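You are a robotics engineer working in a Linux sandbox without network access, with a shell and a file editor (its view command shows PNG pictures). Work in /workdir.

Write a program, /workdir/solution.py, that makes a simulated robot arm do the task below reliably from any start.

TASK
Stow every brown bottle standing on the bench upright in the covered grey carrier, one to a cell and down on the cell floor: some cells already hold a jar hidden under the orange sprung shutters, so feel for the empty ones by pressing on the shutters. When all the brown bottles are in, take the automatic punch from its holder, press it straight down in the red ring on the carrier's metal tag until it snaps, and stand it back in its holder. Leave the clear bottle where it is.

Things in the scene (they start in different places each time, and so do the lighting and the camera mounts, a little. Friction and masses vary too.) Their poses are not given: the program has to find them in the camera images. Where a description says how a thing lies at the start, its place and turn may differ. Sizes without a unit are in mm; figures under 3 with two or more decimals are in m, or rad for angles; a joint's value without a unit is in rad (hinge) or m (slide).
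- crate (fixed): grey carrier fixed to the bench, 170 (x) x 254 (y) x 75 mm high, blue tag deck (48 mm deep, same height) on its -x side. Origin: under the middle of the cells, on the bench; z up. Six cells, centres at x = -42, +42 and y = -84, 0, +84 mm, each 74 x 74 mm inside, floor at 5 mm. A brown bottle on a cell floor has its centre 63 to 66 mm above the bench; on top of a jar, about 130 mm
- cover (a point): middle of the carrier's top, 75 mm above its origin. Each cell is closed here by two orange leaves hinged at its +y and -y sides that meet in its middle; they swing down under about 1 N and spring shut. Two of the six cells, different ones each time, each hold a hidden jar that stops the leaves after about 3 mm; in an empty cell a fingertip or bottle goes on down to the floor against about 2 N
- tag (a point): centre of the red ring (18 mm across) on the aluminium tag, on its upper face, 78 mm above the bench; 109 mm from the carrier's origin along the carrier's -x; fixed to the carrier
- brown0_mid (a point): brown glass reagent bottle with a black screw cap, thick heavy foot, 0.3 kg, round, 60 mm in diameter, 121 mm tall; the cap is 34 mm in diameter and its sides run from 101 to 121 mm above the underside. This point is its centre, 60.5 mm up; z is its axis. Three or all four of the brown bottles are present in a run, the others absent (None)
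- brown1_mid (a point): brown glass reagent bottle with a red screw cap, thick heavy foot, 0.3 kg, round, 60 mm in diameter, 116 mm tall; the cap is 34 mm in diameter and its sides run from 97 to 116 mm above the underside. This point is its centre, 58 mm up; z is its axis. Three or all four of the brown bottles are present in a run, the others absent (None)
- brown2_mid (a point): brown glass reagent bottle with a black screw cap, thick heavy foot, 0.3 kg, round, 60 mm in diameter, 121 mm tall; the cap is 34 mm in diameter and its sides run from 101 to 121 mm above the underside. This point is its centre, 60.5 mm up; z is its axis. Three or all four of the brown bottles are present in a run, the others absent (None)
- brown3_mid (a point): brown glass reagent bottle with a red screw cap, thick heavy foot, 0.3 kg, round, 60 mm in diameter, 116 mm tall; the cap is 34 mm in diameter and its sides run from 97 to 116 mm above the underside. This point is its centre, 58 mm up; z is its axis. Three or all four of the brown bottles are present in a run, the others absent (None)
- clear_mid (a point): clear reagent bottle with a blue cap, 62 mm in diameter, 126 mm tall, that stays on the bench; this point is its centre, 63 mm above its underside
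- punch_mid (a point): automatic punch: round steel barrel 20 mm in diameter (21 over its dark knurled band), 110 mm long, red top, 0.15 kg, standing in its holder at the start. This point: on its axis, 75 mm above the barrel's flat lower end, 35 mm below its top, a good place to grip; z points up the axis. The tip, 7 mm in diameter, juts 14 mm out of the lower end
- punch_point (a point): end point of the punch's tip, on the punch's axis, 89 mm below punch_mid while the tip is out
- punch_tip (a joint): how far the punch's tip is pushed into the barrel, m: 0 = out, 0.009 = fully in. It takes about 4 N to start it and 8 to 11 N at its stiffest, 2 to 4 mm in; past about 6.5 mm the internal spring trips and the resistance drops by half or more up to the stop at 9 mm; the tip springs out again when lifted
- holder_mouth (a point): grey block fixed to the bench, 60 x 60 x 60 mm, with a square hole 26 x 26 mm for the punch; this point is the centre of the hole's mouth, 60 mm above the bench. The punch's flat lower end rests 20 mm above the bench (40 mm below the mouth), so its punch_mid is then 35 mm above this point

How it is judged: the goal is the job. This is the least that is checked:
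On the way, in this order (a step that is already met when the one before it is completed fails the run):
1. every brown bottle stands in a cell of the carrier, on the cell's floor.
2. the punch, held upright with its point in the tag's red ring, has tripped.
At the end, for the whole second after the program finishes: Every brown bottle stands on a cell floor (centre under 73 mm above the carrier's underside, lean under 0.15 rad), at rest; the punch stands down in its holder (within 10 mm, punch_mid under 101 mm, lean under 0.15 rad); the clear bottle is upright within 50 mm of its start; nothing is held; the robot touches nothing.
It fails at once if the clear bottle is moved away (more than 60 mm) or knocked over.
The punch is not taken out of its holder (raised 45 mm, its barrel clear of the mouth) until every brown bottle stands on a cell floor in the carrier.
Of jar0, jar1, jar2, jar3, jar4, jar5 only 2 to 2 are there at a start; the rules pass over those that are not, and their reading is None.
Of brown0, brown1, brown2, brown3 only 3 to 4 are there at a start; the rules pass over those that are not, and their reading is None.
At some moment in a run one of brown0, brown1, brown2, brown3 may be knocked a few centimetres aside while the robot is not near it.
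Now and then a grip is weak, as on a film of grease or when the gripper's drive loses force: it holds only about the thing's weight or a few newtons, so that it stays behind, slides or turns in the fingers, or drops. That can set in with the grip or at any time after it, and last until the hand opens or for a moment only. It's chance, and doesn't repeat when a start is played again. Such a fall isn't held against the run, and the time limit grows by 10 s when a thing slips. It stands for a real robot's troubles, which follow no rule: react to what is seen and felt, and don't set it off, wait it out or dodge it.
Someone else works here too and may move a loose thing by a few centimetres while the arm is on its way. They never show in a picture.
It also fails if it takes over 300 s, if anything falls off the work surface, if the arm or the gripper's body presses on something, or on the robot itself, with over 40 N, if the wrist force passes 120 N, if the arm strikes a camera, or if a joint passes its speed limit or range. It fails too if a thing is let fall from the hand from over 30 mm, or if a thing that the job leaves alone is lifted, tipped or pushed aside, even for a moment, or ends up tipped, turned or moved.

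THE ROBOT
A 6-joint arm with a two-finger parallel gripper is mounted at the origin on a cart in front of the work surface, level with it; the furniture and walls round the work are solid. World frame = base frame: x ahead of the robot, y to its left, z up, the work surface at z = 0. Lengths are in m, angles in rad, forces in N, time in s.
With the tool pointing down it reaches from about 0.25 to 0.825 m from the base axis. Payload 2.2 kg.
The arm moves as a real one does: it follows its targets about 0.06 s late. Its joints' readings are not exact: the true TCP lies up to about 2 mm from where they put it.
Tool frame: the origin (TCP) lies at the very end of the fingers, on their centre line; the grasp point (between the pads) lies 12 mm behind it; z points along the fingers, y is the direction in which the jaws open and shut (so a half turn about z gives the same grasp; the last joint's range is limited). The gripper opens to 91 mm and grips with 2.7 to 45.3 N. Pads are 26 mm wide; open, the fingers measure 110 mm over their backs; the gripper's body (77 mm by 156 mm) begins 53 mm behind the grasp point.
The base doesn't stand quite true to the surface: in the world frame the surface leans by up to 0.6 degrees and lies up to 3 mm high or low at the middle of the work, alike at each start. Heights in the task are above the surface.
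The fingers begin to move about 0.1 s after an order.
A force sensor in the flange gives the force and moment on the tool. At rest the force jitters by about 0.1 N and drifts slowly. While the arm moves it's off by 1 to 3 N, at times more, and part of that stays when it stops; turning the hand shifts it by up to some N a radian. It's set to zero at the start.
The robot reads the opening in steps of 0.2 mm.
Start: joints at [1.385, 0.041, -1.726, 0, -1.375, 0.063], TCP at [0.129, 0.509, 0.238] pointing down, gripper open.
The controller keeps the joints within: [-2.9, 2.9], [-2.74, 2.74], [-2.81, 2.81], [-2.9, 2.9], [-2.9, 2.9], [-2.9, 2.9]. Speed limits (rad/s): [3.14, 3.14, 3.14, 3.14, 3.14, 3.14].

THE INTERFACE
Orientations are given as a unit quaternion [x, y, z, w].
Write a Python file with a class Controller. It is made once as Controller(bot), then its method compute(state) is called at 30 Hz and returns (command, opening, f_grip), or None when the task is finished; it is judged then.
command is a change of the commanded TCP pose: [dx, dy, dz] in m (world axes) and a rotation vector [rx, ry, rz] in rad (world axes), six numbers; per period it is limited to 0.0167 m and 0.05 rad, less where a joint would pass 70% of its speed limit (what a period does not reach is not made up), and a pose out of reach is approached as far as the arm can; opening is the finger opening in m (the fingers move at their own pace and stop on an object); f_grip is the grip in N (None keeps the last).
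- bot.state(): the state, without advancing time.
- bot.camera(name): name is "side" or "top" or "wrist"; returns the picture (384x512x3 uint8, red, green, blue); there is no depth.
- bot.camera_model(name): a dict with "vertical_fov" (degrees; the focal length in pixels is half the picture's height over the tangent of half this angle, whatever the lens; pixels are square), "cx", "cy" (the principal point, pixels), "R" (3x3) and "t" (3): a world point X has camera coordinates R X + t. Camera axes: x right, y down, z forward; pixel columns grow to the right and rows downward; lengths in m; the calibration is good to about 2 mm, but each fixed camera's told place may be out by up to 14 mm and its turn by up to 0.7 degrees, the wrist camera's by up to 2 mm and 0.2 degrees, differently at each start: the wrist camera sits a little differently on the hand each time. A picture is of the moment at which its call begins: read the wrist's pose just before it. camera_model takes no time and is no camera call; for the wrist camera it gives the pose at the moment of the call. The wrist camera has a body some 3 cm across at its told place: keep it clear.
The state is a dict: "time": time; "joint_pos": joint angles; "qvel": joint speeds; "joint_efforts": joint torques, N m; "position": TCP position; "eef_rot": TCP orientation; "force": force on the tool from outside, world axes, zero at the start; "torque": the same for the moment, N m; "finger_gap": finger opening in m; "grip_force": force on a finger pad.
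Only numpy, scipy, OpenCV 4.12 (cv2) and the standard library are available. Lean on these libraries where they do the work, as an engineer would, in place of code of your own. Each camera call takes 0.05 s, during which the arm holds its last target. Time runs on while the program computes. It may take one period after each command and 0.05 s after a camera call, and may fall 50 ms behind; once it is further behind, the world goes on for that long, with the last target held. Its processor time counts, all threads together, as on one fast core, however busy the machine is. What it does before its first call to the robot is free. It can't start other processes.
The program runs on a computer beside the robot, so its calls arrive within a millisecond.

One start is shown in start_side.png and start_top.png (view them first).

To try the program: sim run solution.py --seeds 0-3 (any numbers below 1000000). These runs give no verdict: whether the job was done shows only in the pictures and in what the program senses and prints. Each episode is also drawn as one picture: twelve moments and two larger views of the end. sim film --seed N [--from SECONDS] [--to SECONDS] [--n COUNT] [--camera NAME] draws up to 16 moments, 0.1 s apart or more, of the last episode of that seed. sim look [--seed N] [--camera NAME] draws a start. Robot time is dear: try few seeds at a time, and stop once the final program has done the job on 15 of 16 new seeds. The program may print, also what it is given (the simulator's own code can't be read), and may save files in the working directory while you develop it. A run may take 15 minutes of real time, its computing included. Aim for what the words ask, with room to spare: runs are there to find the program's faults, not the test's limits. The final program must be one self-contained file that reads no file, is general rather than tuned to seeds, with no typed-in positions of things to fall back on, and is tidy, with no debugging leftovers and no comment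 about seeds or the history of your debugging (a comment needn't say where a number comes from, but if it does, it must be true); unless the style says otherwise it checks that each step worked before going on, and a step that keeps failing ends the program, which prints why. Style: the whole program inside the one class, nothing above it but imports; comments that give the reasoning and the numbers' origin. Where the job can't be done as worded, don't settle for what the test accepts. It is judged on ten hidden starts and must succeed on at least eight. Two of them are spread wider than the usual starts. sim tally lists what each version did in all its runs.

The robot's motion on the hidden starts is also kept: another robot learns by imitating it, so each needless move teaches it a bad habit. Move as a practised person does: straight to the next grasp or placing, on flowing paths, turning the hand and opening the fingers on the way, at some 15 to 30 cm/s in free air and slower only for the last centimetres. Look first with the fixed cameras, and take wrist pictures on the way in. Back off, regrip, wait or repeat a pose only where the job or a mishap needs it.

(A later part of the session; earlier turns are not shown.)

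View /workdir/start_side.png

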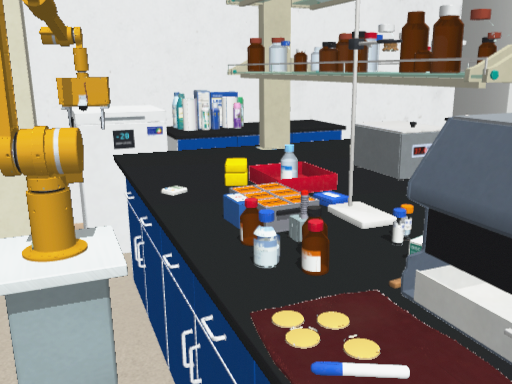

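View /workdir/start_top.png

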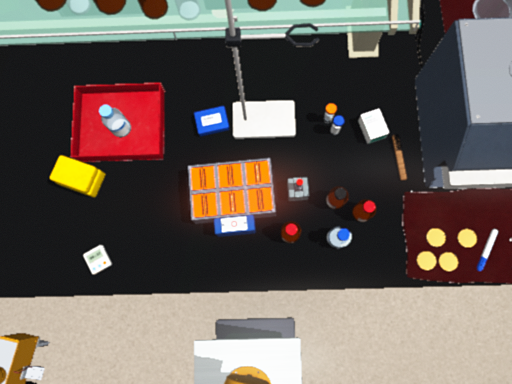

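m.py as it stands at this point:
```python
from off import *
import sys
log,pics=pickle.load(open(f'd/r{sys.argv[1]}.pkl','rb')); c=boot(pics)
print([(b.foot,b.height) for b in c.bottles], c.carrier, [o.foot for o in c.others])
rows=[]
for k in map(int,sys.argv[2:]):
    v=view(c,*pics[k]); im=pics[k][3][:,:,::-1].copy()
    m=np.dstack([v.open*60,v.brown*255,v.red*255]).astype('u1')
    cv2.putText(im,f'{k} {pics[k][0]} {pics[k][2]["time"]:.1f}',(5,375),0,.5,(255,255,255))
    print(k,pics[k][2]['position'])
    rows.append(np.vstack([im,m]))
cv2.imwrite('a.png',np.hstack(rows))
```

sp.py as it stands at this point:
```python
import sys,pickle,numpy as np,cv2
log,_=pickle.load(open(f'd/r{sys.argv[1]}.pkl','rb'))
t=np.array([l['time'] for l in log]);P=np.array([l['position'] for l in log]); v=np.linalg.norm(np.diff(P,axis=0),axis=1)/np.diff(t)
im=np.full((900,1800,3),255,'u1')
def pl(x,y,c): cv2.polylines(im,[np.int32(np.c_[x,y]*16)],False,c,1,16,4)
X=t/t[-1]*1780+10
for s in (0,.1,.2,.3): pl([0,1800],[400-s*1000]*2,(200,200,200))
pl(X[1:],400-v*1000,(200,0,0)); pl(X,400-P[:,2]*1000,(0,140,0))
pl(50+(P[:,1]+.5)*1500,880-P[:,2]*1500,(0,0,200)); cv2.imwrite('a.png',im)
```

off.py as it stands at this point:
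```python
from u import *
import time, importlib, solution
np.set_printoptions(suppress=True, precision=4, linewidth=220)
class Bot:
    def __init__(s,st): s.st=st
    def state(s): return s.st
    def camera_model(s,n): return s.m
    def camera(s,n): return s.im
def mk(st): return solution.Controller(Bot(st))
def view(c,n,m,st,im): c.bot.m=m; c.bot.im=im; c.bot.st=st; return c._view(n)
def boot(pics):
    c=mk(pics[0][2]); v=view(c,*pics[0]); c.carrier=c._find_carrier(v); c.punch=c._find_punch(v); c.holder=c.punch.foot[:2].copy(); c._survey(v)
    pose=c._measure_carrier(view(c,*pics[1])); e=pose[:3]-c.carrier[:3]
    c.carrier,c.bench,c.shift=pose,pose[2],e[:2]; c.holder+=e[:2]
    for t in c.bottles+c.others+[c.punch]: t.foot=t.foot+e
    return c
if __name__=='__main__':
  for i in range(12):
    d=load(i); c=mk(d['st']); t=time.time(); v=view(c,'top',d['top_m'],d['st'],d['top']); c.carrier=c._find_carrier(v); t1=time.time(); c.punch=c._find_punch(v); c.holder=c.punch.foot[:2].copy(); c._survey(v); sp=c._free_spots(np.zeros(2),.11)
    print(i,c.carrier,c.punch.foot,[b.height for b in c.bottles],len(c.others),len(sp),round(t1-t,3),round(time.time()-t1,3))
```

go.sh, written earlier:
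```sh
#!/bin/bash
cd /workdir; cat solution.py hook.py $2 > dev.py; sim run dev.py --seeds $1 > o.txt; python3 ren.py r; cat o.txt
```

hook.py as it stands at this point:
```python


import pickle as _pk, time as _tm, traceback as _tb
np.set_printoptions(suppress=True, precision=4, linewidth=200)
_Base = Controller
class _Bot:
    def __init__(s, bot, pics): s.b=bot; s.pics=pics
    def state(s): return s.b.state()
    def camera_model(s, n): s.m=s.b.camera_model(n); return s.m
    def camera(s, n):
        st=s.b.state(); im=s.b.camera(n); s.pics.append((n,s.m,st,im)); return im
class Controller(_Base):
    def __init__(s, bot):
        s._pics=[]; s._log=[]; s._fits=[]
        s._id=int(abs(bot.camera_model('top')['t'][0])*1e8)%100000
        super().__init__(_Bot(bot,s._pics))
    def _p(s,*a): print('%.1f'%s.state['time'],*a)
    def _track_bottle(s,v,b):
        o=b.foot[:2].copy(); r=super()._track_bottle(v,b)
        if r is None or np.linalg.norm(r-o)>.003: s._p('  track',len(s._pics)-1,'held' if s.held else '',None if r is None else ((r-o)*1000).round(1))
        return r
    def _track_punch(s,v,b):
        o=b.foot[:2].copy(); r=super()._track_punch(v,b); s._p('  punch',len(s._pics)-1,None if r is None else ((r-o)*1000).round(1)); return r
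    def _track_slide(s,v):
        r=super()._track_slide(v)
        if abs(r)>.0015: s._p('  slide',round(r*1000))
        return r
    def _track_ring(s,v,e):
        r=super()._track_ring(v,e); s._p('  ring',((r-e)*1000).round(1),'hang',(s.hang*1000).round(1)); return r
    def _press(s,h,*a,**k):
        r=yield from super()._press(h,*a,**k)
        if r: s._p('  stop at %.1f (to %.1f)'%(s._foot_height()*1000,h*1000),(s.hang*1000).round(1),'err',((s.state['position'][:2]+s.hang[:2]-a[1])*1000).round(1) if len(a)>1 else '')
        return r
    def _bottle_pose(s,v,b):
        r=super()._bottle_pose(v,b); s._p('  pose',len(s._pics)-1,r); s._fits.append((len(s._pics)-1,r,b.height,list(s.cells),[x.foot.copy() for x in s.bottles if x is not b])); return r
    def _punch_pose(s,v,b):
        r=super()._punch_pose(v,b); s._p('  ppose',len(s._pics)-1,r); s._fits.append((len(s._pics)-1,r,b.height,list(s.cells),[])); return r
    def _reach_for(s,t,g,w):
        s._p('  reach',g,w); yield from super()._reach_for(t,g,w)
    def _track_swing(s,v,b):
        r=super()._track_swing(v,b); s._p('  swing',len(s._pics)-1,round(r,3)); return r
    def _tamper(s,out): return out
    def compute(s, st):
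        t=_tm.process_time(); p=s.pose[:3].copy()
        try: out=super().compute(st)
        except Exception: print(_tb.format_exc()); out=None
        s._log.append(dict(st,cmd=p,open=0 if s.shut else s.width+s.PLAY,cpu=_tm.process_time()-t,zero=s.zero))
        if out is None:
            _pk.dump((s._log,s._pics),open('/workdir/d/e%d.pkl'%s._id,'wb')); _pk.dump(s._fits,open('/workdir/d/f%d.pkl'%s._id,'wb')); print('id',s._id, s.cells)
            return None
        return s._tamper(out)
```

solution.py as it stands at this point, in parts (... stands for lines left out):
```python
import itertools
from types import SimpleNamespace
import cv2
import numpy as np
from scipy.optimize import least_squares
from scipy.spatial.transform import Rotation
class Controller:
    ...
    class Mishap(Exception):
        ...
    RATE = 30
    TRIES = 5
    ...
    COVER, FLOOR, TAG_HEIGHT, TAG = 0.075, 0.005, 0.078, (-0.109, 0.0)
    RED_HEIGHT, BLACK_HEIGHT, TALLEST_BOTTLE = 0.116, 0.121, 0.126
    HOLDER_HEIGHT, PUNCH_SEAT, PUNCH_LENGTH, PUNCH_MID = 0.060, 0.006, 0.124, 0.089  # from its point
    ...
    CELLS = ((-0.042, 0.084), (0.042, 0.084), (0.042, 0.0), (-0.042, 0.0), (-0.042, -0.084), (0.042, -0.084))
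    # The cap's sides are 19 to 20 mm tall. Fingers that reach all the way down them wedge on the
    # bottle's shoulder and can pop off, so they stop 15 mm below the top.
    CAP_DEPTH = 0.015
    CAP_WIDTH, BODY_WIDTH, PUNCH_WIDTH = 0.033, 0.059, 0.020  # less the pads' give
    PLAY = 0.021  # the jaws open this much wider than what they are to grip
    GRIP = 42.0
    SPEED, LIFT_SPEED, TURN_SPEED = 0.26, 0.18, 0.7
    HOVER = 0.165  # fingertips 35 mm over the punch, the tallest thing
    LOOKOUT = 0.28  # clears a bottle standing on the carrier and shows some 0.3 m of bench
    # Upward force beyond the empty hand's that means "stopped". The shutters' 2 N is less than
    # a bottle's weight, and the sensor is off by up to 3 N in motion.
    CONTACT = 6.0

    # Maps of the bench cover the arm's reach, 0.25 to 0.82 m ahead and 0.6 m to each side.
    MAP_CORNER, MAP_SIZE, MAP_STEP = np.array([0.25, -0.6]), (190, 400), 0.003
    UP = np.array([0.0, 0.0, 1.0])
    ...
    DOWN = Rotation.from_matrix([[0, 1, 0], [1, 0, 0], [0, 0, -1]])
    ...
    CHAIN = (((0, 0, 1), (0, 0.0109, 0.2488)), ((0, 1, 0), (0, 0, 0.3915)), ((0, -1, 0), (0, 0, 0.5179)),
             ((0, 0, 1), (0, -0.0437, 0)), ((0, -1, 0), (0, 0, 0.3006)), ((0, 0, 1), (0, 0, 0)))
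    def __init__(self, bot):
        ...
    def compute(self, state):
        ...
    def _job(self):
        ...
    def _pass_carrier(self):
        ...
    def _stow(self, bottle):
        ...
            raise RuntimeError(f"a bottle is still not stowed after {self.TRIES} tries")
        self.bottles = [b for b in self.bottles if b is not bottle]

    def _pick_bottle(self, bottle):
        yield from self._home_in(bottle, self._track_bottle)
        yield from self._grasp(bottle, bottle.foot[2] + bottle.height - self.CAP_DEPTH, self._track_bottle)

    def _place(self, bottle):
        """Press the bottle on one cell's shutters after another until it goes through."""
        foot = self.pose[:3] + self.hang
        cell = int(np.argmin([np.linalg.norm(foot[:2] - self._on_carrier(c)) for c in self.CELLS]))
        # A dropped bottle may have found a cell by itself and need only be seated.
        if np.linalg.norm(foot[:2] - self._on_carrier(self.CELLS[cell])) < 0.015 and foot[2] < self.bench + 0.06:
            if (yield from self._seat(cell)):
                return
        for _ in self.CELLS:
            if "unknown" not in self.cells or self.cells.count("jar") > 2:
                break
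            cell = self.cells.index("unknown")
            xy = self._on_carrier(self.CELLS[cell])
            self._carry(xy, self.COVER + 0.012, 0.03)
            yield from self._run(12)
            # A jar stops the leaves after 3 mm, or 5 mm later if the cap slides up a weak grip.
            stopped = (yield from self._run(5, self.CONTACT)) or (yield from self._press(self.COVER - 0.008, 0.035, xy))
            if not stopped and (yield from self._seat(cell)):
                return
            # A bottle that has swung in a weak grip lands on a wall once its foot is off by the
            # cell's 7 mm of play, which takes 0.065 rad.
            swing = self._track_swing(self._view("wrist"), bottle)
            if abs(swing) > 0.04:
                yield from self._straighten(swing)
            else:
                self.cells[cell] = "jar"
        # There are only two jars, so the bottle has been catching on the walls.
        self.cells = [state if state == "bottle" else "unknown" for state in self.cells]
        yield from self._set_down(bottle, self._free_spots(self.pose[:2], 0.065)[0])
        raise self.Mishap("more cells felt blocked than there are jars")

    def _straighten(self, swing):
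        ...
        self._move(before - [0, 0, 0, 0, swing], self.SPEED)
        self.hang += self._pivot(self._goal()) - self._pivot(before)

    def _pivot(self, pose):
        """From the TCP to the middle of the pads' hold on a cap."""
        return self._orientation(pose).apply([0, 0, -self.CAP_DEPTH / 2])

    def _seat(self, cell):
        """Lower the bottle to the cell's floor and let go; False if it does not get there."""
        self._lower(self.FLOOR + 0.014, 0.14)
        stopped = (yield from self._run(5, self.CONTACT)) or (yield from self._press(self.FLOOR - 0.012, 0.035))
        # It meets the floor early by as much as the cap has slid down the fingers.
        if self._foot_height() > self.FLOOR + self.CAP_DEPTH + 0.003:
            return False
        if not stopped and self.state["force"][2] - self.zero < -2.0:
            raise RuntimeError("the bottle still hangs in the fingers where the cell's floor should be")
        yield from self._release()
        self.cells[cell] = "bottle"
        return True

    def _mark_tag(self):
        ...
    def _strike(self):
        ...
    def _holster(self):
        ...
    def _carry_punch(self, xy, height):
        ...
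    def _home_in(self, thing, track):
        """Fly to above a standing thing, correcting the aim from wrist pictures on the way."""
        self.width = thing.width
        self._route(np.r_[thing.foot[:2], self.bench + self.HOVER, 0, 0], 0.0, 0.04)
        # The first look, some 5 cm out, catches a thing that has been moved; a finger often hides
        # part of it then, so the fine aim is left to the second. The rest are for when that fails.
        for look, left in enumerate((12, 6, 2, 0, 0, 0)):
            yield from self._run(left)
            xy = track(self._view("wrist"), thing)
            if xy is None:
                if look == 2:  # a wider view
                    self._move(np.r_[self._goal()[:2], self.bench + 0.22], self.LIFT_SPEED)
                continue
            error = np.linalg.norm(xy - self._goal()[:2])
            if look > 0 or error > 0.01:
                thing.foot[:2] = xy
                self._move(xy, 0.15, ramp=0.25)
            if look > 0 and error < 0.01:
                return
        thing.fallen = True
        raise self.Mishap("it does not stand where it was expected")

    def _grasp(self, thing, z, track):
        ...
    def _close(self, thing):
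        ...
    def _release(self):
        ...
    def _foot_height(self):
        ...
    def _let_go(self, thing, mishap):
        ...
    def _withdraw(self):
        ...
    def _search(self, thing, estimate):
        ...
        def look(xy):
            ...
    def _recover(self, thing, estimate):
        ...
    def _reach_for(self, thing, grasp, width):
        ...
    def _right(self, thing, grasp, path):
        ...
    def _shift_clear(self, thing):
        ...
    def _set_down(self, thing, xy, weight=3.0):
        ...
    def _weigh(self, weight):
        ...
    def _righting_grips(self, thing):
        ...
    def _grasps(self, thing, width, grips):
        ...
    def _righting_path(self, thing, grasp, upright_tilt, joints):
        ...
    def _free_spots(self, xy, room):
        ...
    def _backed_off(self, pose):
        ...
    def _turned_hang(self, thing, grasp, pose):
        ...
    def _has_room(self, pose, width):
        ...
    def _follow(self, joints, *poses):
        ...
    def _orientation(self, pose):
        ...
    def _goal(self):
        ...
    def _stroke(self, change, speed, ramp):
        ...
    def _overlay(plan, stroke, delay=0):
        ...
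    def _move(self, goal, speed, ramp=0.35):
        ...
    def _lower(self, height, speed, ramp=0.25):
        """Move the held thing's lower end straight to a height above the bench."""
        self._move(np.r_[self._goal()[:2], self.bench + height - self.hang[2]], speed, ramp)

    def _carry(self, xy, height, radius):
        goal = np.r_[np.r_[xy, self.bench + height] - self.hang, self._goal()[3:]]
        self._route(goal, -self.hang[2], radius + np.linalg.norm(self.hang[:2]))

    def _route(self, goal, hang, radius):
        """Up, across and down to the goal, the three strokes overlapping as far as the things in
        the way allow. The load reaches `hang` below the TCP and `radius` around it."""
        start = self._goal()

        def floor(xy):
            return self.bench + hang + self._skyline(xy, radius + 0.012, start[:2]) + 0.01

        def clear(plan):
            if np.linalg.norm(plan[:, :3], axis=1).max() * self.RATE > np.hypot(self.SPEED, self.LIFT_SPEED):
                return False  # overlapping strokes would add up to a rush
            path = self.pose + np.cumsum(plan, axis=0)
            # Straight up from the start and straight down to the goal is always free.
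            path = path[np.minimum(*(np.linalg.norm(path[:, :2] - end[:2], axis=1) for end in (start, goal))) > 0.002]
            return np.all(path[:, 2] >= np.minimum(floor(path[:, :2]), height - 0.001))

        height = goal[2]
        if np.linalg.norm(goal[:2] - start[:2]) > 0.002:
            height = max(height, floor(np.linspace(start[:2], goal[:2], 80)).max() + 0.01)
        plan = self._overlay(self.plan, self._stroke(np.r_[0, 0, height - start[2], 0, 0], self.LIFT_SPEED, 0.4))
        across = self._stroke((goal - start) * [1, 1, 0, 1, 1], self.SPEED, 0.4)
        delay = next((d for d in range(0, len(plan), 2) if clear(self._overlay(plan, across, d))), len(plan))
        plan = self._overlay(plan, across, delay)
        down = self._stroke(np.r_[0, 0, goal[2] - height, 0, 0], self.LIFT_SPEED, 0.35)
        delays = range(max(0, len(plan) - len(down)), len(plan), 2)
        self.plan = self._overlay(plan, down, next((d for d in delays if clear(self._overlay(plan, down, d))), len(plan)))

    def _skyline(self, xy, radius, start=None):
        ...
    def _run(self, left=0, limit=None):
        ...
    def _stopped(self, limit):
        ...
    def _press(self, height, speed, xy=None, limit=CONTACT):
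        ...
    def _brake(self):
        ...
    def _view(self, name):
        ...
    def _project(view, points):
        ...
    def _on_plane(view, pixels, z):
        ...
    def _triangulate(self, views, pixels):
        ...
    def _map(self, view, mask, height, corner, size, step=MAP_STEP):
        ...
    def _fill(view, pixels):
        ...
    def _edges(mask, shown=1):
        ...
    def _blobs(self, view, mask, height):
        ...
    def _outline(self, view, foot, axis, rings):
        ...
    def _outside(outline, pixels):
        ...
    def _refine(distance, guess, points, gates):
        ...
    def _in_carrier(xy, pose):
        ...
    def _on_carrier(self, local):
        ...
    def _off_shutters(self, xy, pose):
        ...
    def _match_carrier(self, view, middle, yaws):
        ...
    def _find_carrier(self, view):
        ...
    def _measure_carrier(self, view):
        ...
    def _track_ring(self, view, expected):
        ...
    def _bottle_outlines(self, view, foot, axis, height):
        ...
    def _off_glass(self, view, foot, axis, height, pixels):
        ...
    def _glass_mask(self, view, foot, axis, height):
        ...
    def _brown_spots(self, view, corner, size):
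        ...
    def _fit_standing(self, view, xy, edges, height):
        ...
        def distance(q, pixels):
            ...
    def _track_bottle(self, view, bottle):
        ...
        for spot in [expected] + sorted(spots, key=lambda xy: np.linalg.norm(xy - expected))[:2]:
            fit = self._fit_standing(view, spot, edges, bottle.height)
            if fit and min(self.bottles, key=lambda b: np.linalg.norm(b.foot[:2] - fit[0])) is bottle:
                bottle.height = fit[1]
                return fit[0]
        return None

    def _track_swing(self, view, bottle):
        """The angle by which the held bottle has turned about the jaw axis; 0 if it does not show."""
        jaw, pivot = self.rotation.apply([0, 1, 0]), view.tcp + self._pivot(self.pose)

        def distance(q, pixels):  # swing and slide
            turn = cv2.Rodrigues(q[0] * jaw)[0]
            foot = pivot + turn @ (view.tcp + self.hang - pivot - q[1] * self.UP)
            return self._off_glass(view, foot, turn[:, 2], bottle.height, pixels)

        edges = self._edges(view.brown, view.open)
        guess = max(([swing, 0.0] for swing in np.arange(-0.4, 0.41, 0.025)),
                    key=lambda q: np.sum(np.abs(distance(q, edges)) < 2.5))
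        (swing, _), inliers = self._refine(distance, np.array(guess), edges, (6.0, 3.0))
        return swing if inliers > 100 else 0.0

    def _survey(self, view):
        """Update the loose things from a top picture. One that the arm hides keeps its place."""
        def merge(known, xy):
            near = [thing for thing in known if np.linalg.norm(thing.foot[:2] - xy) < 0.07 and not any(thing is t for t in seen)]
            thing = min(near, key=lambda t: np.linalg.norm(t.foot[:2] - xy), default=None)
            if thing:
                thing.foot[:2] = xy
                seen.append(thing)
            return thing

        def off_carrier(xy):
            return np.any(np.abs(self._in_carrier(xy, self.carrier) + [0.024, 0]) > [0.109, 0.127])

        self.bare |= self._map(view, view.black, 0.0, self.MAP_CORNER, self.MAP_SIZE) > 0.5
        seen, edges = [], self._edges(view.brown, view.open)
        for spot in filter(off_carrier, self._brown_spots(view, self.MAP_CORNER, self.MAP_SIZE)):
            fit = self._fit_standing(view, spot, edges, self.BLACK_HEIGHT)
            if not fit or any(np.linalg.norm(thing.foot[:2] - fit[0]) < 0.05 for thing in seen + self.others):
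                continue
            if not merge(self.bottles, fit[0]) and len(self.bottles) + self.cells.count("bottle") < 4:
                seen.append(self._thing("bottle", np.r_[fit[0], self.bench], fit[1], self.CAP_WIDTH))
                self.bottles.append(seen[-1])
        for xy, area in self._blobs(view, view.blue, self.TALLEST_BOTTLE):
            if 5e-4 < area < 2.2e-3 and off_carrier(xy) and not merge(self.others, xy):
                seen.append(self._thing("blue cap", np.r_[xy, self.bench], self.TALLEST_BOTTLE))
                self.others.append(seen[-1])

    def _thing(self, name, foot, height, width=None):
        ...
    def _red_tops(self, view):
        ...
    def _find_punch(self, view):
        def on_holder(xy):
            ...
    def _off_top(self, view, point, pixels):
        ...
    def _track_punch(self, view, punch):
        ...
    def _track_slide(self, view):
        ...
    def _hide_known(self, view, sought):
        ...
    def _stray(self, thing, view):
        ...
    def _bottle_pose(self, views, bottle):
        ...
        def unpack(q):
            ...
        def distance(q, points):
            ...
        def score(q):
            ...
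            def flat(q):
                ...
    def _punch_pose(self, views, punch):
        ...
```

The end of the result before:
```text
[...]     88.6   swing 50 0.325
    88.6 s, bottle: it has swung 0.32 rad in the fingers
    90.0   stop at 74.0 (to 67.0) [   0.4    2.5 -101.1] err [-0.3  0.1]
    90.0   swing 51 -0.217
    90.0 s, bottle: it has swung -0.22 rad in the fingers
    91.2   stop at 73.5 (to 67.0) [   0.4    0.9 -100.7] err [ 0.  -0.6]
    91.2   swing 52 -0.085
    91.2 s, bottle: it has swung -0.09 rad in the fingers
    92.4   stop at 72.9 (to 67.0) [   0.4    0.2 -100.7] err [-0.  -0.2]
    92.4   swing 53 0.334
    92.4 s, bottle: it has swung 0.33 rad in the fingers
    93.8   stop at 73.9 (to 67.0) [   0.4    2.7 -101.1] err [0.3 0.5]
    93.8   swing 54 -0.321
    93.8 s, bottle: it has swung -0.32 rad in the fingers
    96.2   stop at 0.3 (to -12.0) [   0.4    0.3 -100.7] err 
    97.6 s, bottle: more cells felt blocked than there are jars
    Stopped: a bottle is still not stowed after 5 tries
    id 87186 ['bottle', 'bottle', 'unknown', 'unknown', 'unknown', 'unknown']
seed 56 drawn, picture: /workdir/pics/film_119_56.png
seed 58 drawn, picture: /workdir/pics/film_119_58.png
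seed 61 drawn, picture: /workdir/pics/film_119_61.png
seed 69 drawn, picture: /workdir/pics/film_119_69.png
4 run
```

```bash
cd /workdir && python3 m.py 69 13 15 16 11 >/dev/null; cp a.png a1.png; python3 m.py 56 9 14 15 16 >/dev/null; cp a.png a2.png;  python3 -c "
import cv2,numpy as np
cv2.imwrite('a.png',np.vstack([cv2.imread('a1.png'),cv2.imread('a2.png')]))"
```

View /workdir/a.png

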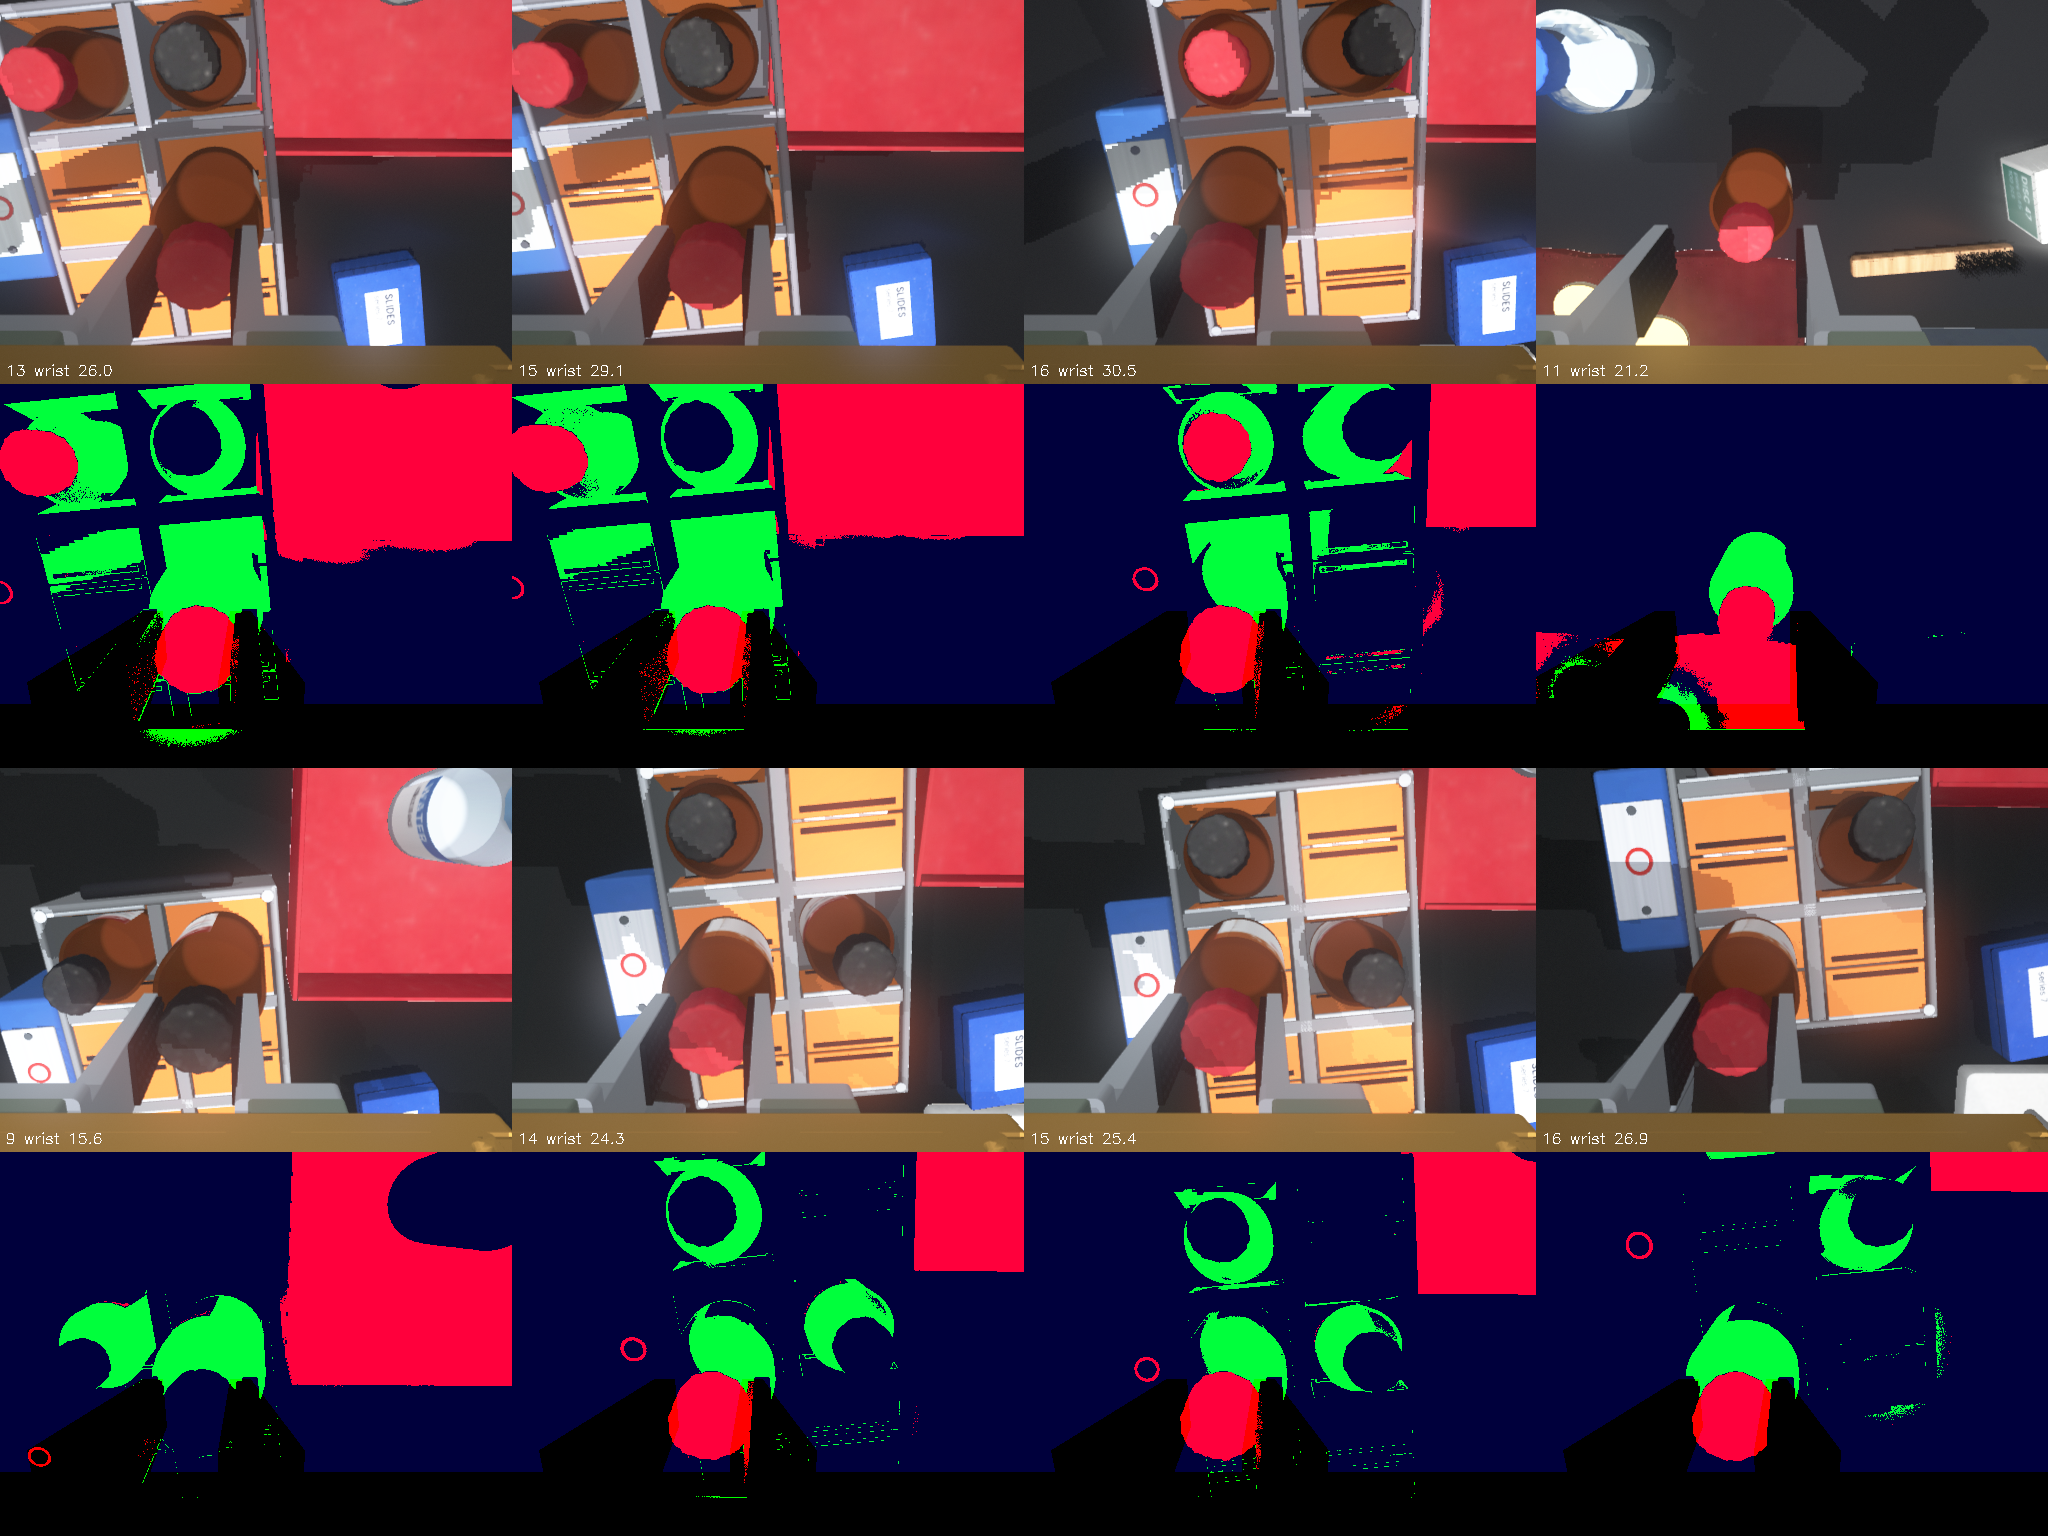

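```bash
cd /workdir && python3 - <<'E'
s=open('solution.py').read(); v=open('v2.py').read()
a,b="    def _place(self","    def _seat(self"
s=s[:s.index(a)]+v[v.index(a):v.index(b)]+s[s.index(b):]
s=s[:s.index("    def _track_swing")]+s[s.index("    def _survey(self"):]
open('solution.py','w').write(s)
h=open('hook.py').read()
h=h[:h.index("    def _track_swing")]+h[h.index("    def _tamper("):]
open('hook.py','w').write(h)
E
diff v2.py solution.py; python3 sp.py 61
```

View /workdir/a.png

```text
41c41
<     SPEED, LIFT_SPEED, TURN_SPEED = 0.28, 0.20, 0.7
---
>     SPEED, LIFT_SPEED, TURN_SPEED = 0.26, 0.18, 0.7
75c75
<         self.others = []  # blue caps: the clear bottle is one of them
---
>         self.others = []  # to keep away from: blue caps, one of them the clear bottle's
137a138
>                     self.others.append(bottle)
629a631,632
>             if np.linalg.norm(plan[:, :3], axis=1).max() * self.RATE > np.hypot(self.SPEED, self.LIFT_SPEED):
>                 return False  # overlapping strokes would add up to a rush
725c728,737
<         brown = (warm > 0.45 * r) & (yellow > 0.17 * warm) & (yellow < 0.5 * warm)
---
>         brown = (yellow > 0.12 * warm) & (yellow < 0.5 * warm)
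>         if name == "top":
>             # Glare lays a warm veil over parts of the picture. Taking off the warmth of whatever
>             # is wider than a bottle (some 24 pixels) removes it, and red cloth too. Bright things
>             # count as warm here, so that their halo goes with them.
>             bright = cv2.morphologyEx(np.float32(r > 170), cv2.MORPH_CLOSE, np.ones((9, 9)))
>             veil = cv2.morphologyEx(cv2.blur(warm, (3, 3)) + 255 * bright, cv2.MORPH_OPEN, np.ones((33, 33))).clip(0)
>             brown &= (warm - veil > 18) & (warm > 0.35 * r) & (r < 170)
>         else:
>             brown &= (warm > 14) & (warm > 0.45 * r) & (yellow > 0.17 * warm)
727c739
<             brown=brown & ((warm > 25) & (r < 170) if name == "top" else warm > 14),
---
>             brown=brown,
918c930,931
<         cap = self._fill(view, self._bottle_outlines(view, np.r_[xy, self.bench], self.UP, height)[1]) & view.open
---
>         cap = self._fill(view, self._bottle_outlines(view, np.r_[xy, self.bench], self.UP, height)[1])
>         cap = cv2.erode(cap, np.ones((3, 3))) & view.open  # without its blurred rim
955c968,970
<             if fit and not merge(self.bottles, fit[0]) and len(self.bottles) + self.cells.count("bottle") < 4:
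---
>             if not fit or any(np.linalg.norm(thing.foot[:2] - fit[0]) < 0.05 for thing in seen + self.others):
>                 continue
>             if not merge(self.bottles, fit[0]) and len(self.bottles) + self.cells.count("bottle") < 4:
1023c1038,1040
<         return next(iter(self._brown_spots(view, self.MAP_CORNER, self.MAP_SIZE)), None)
---
>         # Only a dropped bottle can have gone far.
>         return next((xy for xy in self._brown_spots(view, self.MAP_CORNER, self.MAP_SIZE)
>                      if thing.touched or np.linalg.norm(xy - thing.foot[:2]) < 0.15), None)
```

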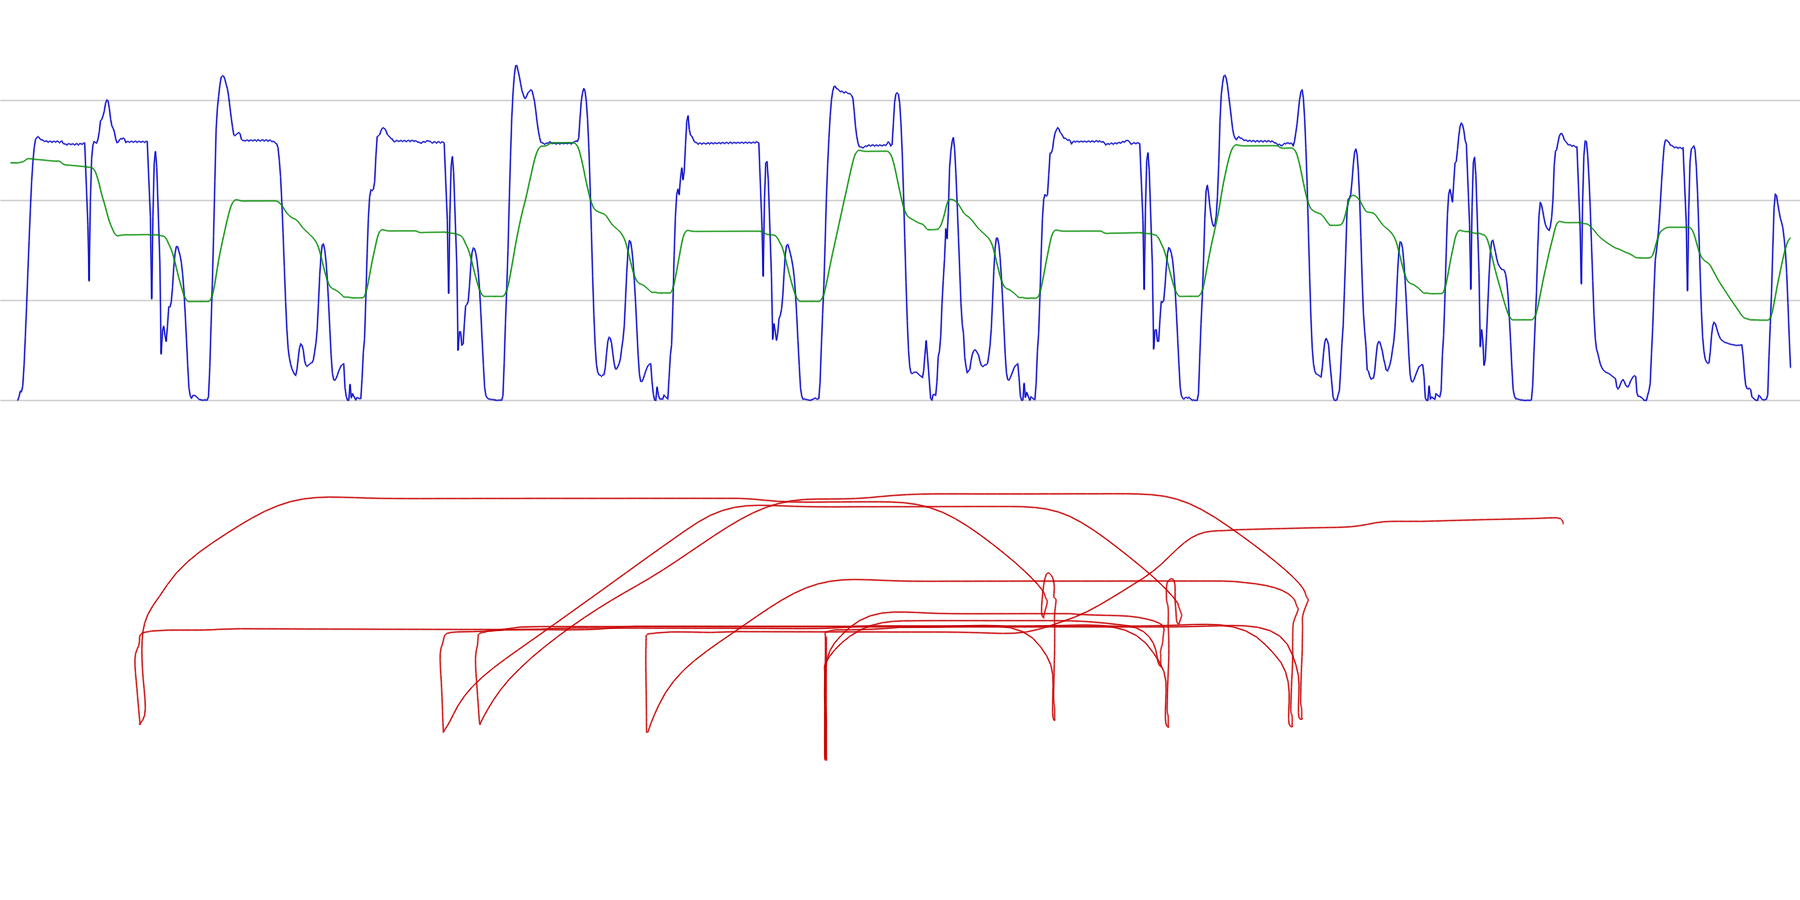

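```bash
cd /workdir && python3 - <<'E'
s=open('solution.py').read()
def rep(a,b):
    global s
    assert s.count(a)==1,a
    s=s.replace(a,b)
rep("= 0.26, 0.18, 0.7","= 0.25, 0.16, 0.7")
rep("self.bench + self.HOVER, 0, 0], 0.0, 0.04)","self.bench + self.HOVER, 0, 0], 0.0, 0.04, arch=0.035)")
rep('''    def _route(self, goal, hang, radius):
        """Up, across and down to the goal, the three strokes overlapping as far as the things in
        the way allow. The load reaches `hang` below the TCP and `radius` around it."""
''','''    def _route(self, goal, hang, radius, arch=0.0):
        """Up, across and down to the goal, the three strokes overlapping as far as the things in
        the way allow. The load reaches `hang` below the TCP and `radius` around it. With an
        `arch` the path comes in from that much higher, and so can flow on into a descent."""
''')
rep('''        height = goal[2]
        if np.linalg.norm(goal[:2] - start[:2]) > 0.002:
''','''        distance = np.linalg.norm(goal[:2] - start[:2])
        height = goal[2] + min(arch, distance / 4)
        if distance > 0.002:
''')
rep("HOVER = 0.165  # fingertips 35 mm over the punch, the tallest thing","HOVER = 0.155  # fingertips 25 mm over the punch, the tallest thing")
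open('solution.py','w').write(s)
E
./go.sh 24,69,71,64; python3 sp.py 24
```

View /workdir/a.png

```text
seed 24: ran (46.54 s, 0.11 s of it while the program computed)
  peaks (forces smoothed over 0.04 s; joint_speed as a share of its limit): {'wrist_N': 18.82, 'joint_speed': 0.22}; upsets: ['brown0 was moved 35 mm at 4.2 s', 'brown1 knocked at 32.8 s']
  printed:
    8.4   stop at 4.6 (to -7.0) [   0.1   -0.7 -101.2] err 
    10.5   track 6  [-2.4  2.6]
    10.7   track 7  [-1.8  2.6]
    15.5   stop at 4.2 (to -7.0) [  -0.8   -1.4 -100.9] err 
    18.0   track 10  [-2.8  2.2]
    18.3   track 11  [-2.2  2.3]
    23.7   stop at 4.1 (to -7.0) [  -1.1   -1.  -106.2] err 
    26.6   track 14  [-2.9  1.7]
    31.3   stop at 71.4 (to 67.0) [  -1.1   -1.7 -106.1] err [0.  0.2]
    32.7   stop at 71.5 (to 67.0) [  -1.1   -1.7 -106.1] err [-0.1 -0.1]
    35.1   stop at 3.6 (to -7.0) [  -1.1   -1.7 -106.1] err 
    36.1   punch 18 [0.8 0.9]
    36.4   punch 19 [1.  0.9]
    37.5   punch 20 [-1.  -0.2]
    39.5   ring [0.2 1.1] hang [ -0.6  -0.4 -76.7]
    41.3   stop at 64.4 (to 63.0) [ -0.6  -0.4 -76.7] err [ 0.4 -0.3]
    41.3   slide 5
    44.2   stop at 7.5 (to 2.0) [ -0.6  -0.4 -71.7] err 
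    Done: 4 bottles stowed, tag marked, punch back in its holder
    id 62947 ['bottle', 'bottle', 'bottle', 'jar', 'jar', 'bottle']
seed 69: ran (41.88 s, 0.06 s of it while the program computed)
  peaks (forces smoothed over 0.04 s; joint_speed as a share of its limit): {'wrist_N': 16.05, 'joint_speed': 0.26}; upsets: ['brown0 was moved 24 mm at 3.7 s']
  printed:
    9.3   stop at 4.2 (to -7.0) [   0.4   -0.4 -101.1] err 
    17.9   stop at 3.9 (to -7.0) [   0.8    0.2 -106.1] err 
    21.7   track 11  [1.9 2.9]
    26.5   stop at 71.5 (to 67.0) [   0.3   -0.5 -101.1] err [ 1.1 -0.5]
    27.9   stop at 71.4 (to 67.0) [   0.3   -0.5 -101.1] err [-0.5  0.9]
    30.3   stop at 3.6 (to -7.0) [   0.3   -0.5 -101.1] err 
    31.7   punch 14 [0.  0.2]
    31.9   punch 15 [0.4 0.3]
    33.1   punch 16 [ 1.1 -0.1]
    34.7   ring [1. 1.] hang [  1.5  -0.3 -76.7]
    36.4   stop at 67.7 (to 63.0) [  1.5  -0.3 -76.7] err [ 0.5 -0.3]
    39.6   stop at 5.9 (to 2.0) [  1.5  -0.3 -76.7] err 
    Done: 3 bottles stowed, tag marked, punch back in its holder
    id 87186 ['bottle', 'bottle', 'jar', 'jar', 'bottle', 'unknown']
seed 71: ran (43.08 s, 0.1 s of it while the program computed)
  peaks (forces smoothed over 0.04 s; joint_speed as a share of its limit): {'wrist_N': 17.4, 'joint_speed': 0.21}; upsets: ['brown0 was moved 26 mm at 3.1 s']
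  printed:
    8.6   stop at 4.4 (to -7.0) [   0.3   -0.2 -101.1] err 
    14.0   stop at 72.5 (to 67.0) [  -0.2    0.  -106. ] err [-0.3 -0.3]
    16.4   stop at 4.4 (to -7.0) [  -0.2    0.  -106. ] err 
    24.2   stop at 4.0 (to -7.0) [  -0.4   -1.3 -105.9] err 
    31.6   stop at 3.6 (to -7.0) [   1.2   -1.  -101. ] err 
    33.1   punch 18 None
    33.4   punch 19 [1.8 0. ]
    34.5   punch 20 [ 0.6 -0.5]
    36.0   ring [1.3 0.3] hang [  1.1  -0.9 -76.8]
    37.7   stop at 67.5 (to 63.0) [  1.1  -0.9 -76.8] err [0.2 0.1]
    40.8   stop at 5.9 (to 2.0) [  1.1  -0.9 -76.8] err 
    Done: 4 bottles stowed, tag marked, punch back in its holder
    id 2193 ['bottle', 'jar', 'bottle', 'bottle', 'bottle', 'unknown']
seed 64: ran (45.74 s, 0.09 s of it while the program computed)
  peaks (forces smoothed over 0.04 s; joint_speed as a share of its limit): {'wrist_N': 17.92, 'joint_speed': 0.23}; upsets: ['brown0 was moved 25 mm at 3.9 s']
  printed:
    8.7   stop at 4.2 (to -7.0) [   1.1   -0.  -100.8] err 
    11.1   track 6  [1.  3.2]
    11.3   track 7  [1.5 3. ]
    15.9   stop at 72.3 (to 67.0) [  -0.2   -0.1 -101.1] err [ 0.1 -1. ]
    18.3   stop at 4.3 (to -7.0) [  -0.2   -0.1 -101.1] err 
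    21.0   track 11  [0.5 3. ]
    24.9   stop at 72.0 (to 67.0) [   0.5   -0.7 -105.8] err [-0.3  0.1]
    27.3   stop at 4.0 (to -7.0) [   0.5   -0.7 -105.8] err 
    29.5   track 14  [0.8 3.3]
    29.7   track 15  [0.7 3.3]
    34.7   stop at 4.0 (to -7.0) [   0.7    0.4 -106.2] err 
    36.2   punch 18 [1.3 2.5]
    36.4   punch 19 [1.9 2.2]
    37.6   punch 20 [-0.  -0.2]
    38.9   ring [1.  0.4] hang [  0.4  -0.3 -76.9]
    40.6   stop at 67.8 (to 63.0) [  0.4  -0.3 -76.9] err [ 0.4 -0.3]
    43.4   stop at 5.9 (to 2.0) [  0.4  -0.3 -76.9] err 
    Done: 4 bottles stowed, tag marked, punch back in its holder
    id 90922 ['bottle', 'jar', 'bottle', 'jar', 'bottle', 'bottle']
seed 24 drawn, picture: /workdir/pics/film_123_24.png
seed 64 drawn, picture: /workdir/pics/film_123_64.png
seed 69 drawn, picture: /workdir/pics/film_123_69.png
seed 71 drawn, picture: /workdir/pics/film_123_71.png
4 run
```

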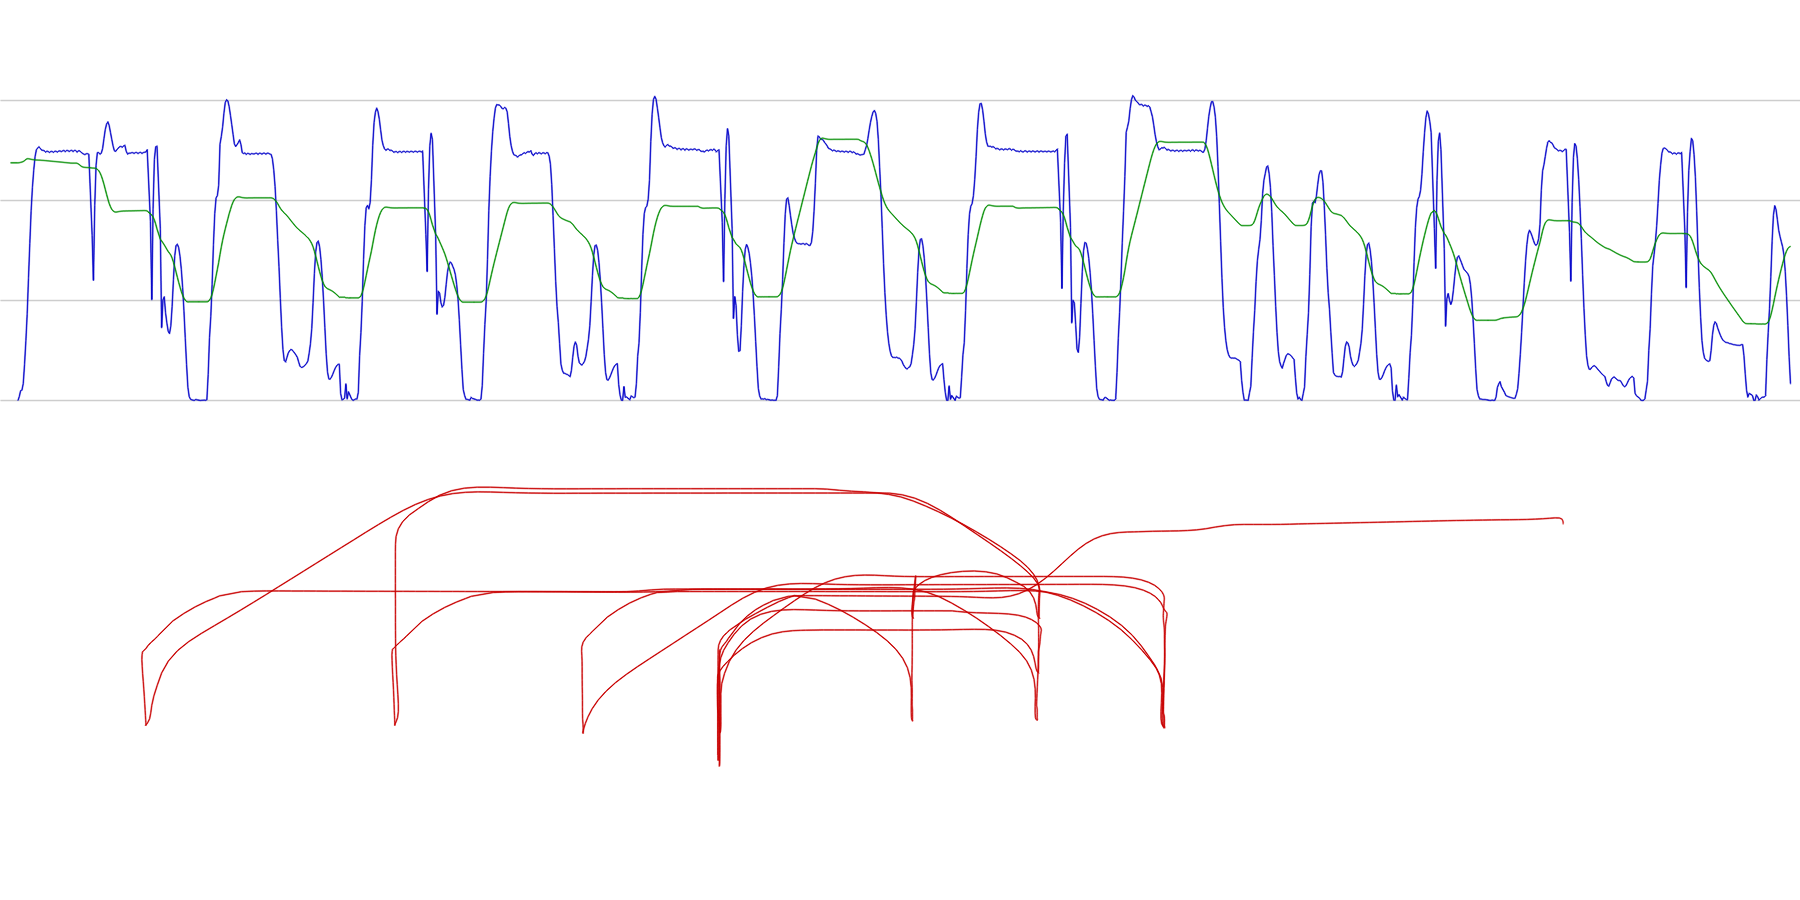

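```bash
cd /workdir && python3 - <<'E'
from off import *
C=[];B=[];Pn=[]
for i in list(range(12))+list(range(30,78)):
    d=load(i); c=mk(d['st']); v=view(c,'top',d['top_m'],d['st'],d['top']); c.carrier=c._find_carrier(v); c.punch=c._find_punch(v); c.holder=c.punch.foot[:2].copy(); c._survey(v)
    C.append(np.r_[c.carrier,c._on_carrier(c.CELLS[1])]); B+=[b.foot[:2] for b in c.bottles]; Pn.append(c.holder)
for n,a in (('car',C),('bot',B),('pun',Pn)): a=np.array(a); print(n,a.min(0),a.max(0))
B=np.array(B); print(np.sort(np.linalg.norm(B,axis=1))[[0,1,-2,-1]]); C=np.array(C); print(C[np.argsort(-C[:,4]-C[:,5])[:4]], np.sort(np.linalg.norm(C[:,4:],axis=1))[-3:])
d=load(58)
cv2.imwrite('a.png',np.hstack([cv2.resize(d[k][:,:,::-1],None,fx=2,fy=2) for k in ('top','side')]))
E
```

View /workdir/a.png

```text
car [ 0.4853  0.0529  0.     -0.2202  0.5102  0.1388] [0.6899 0.304  0.     0.2139 0.7382 0.3843]
bot [ 0.3372 -0.455 ] [0.7192 0.0203]
pun [ 0.3822 -0.1959] [0.6085 0.0552]
[0.4336 0.4346 0.7253 0.7277]
[[ 0.6439  0.2809  0.     -0.1279  0.6963  0.3589]
 [ 0.6649  0.2561  0.     -0.1014  0.7152  0.3355]
 [ 0.6899  0.2276  0.     -0.0758  0.7382  0.3082]
 [ 0.5999  0.304   0.     -0.0812  0.6486  0.3843]] [0.7833 0.79   0.7999]
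```

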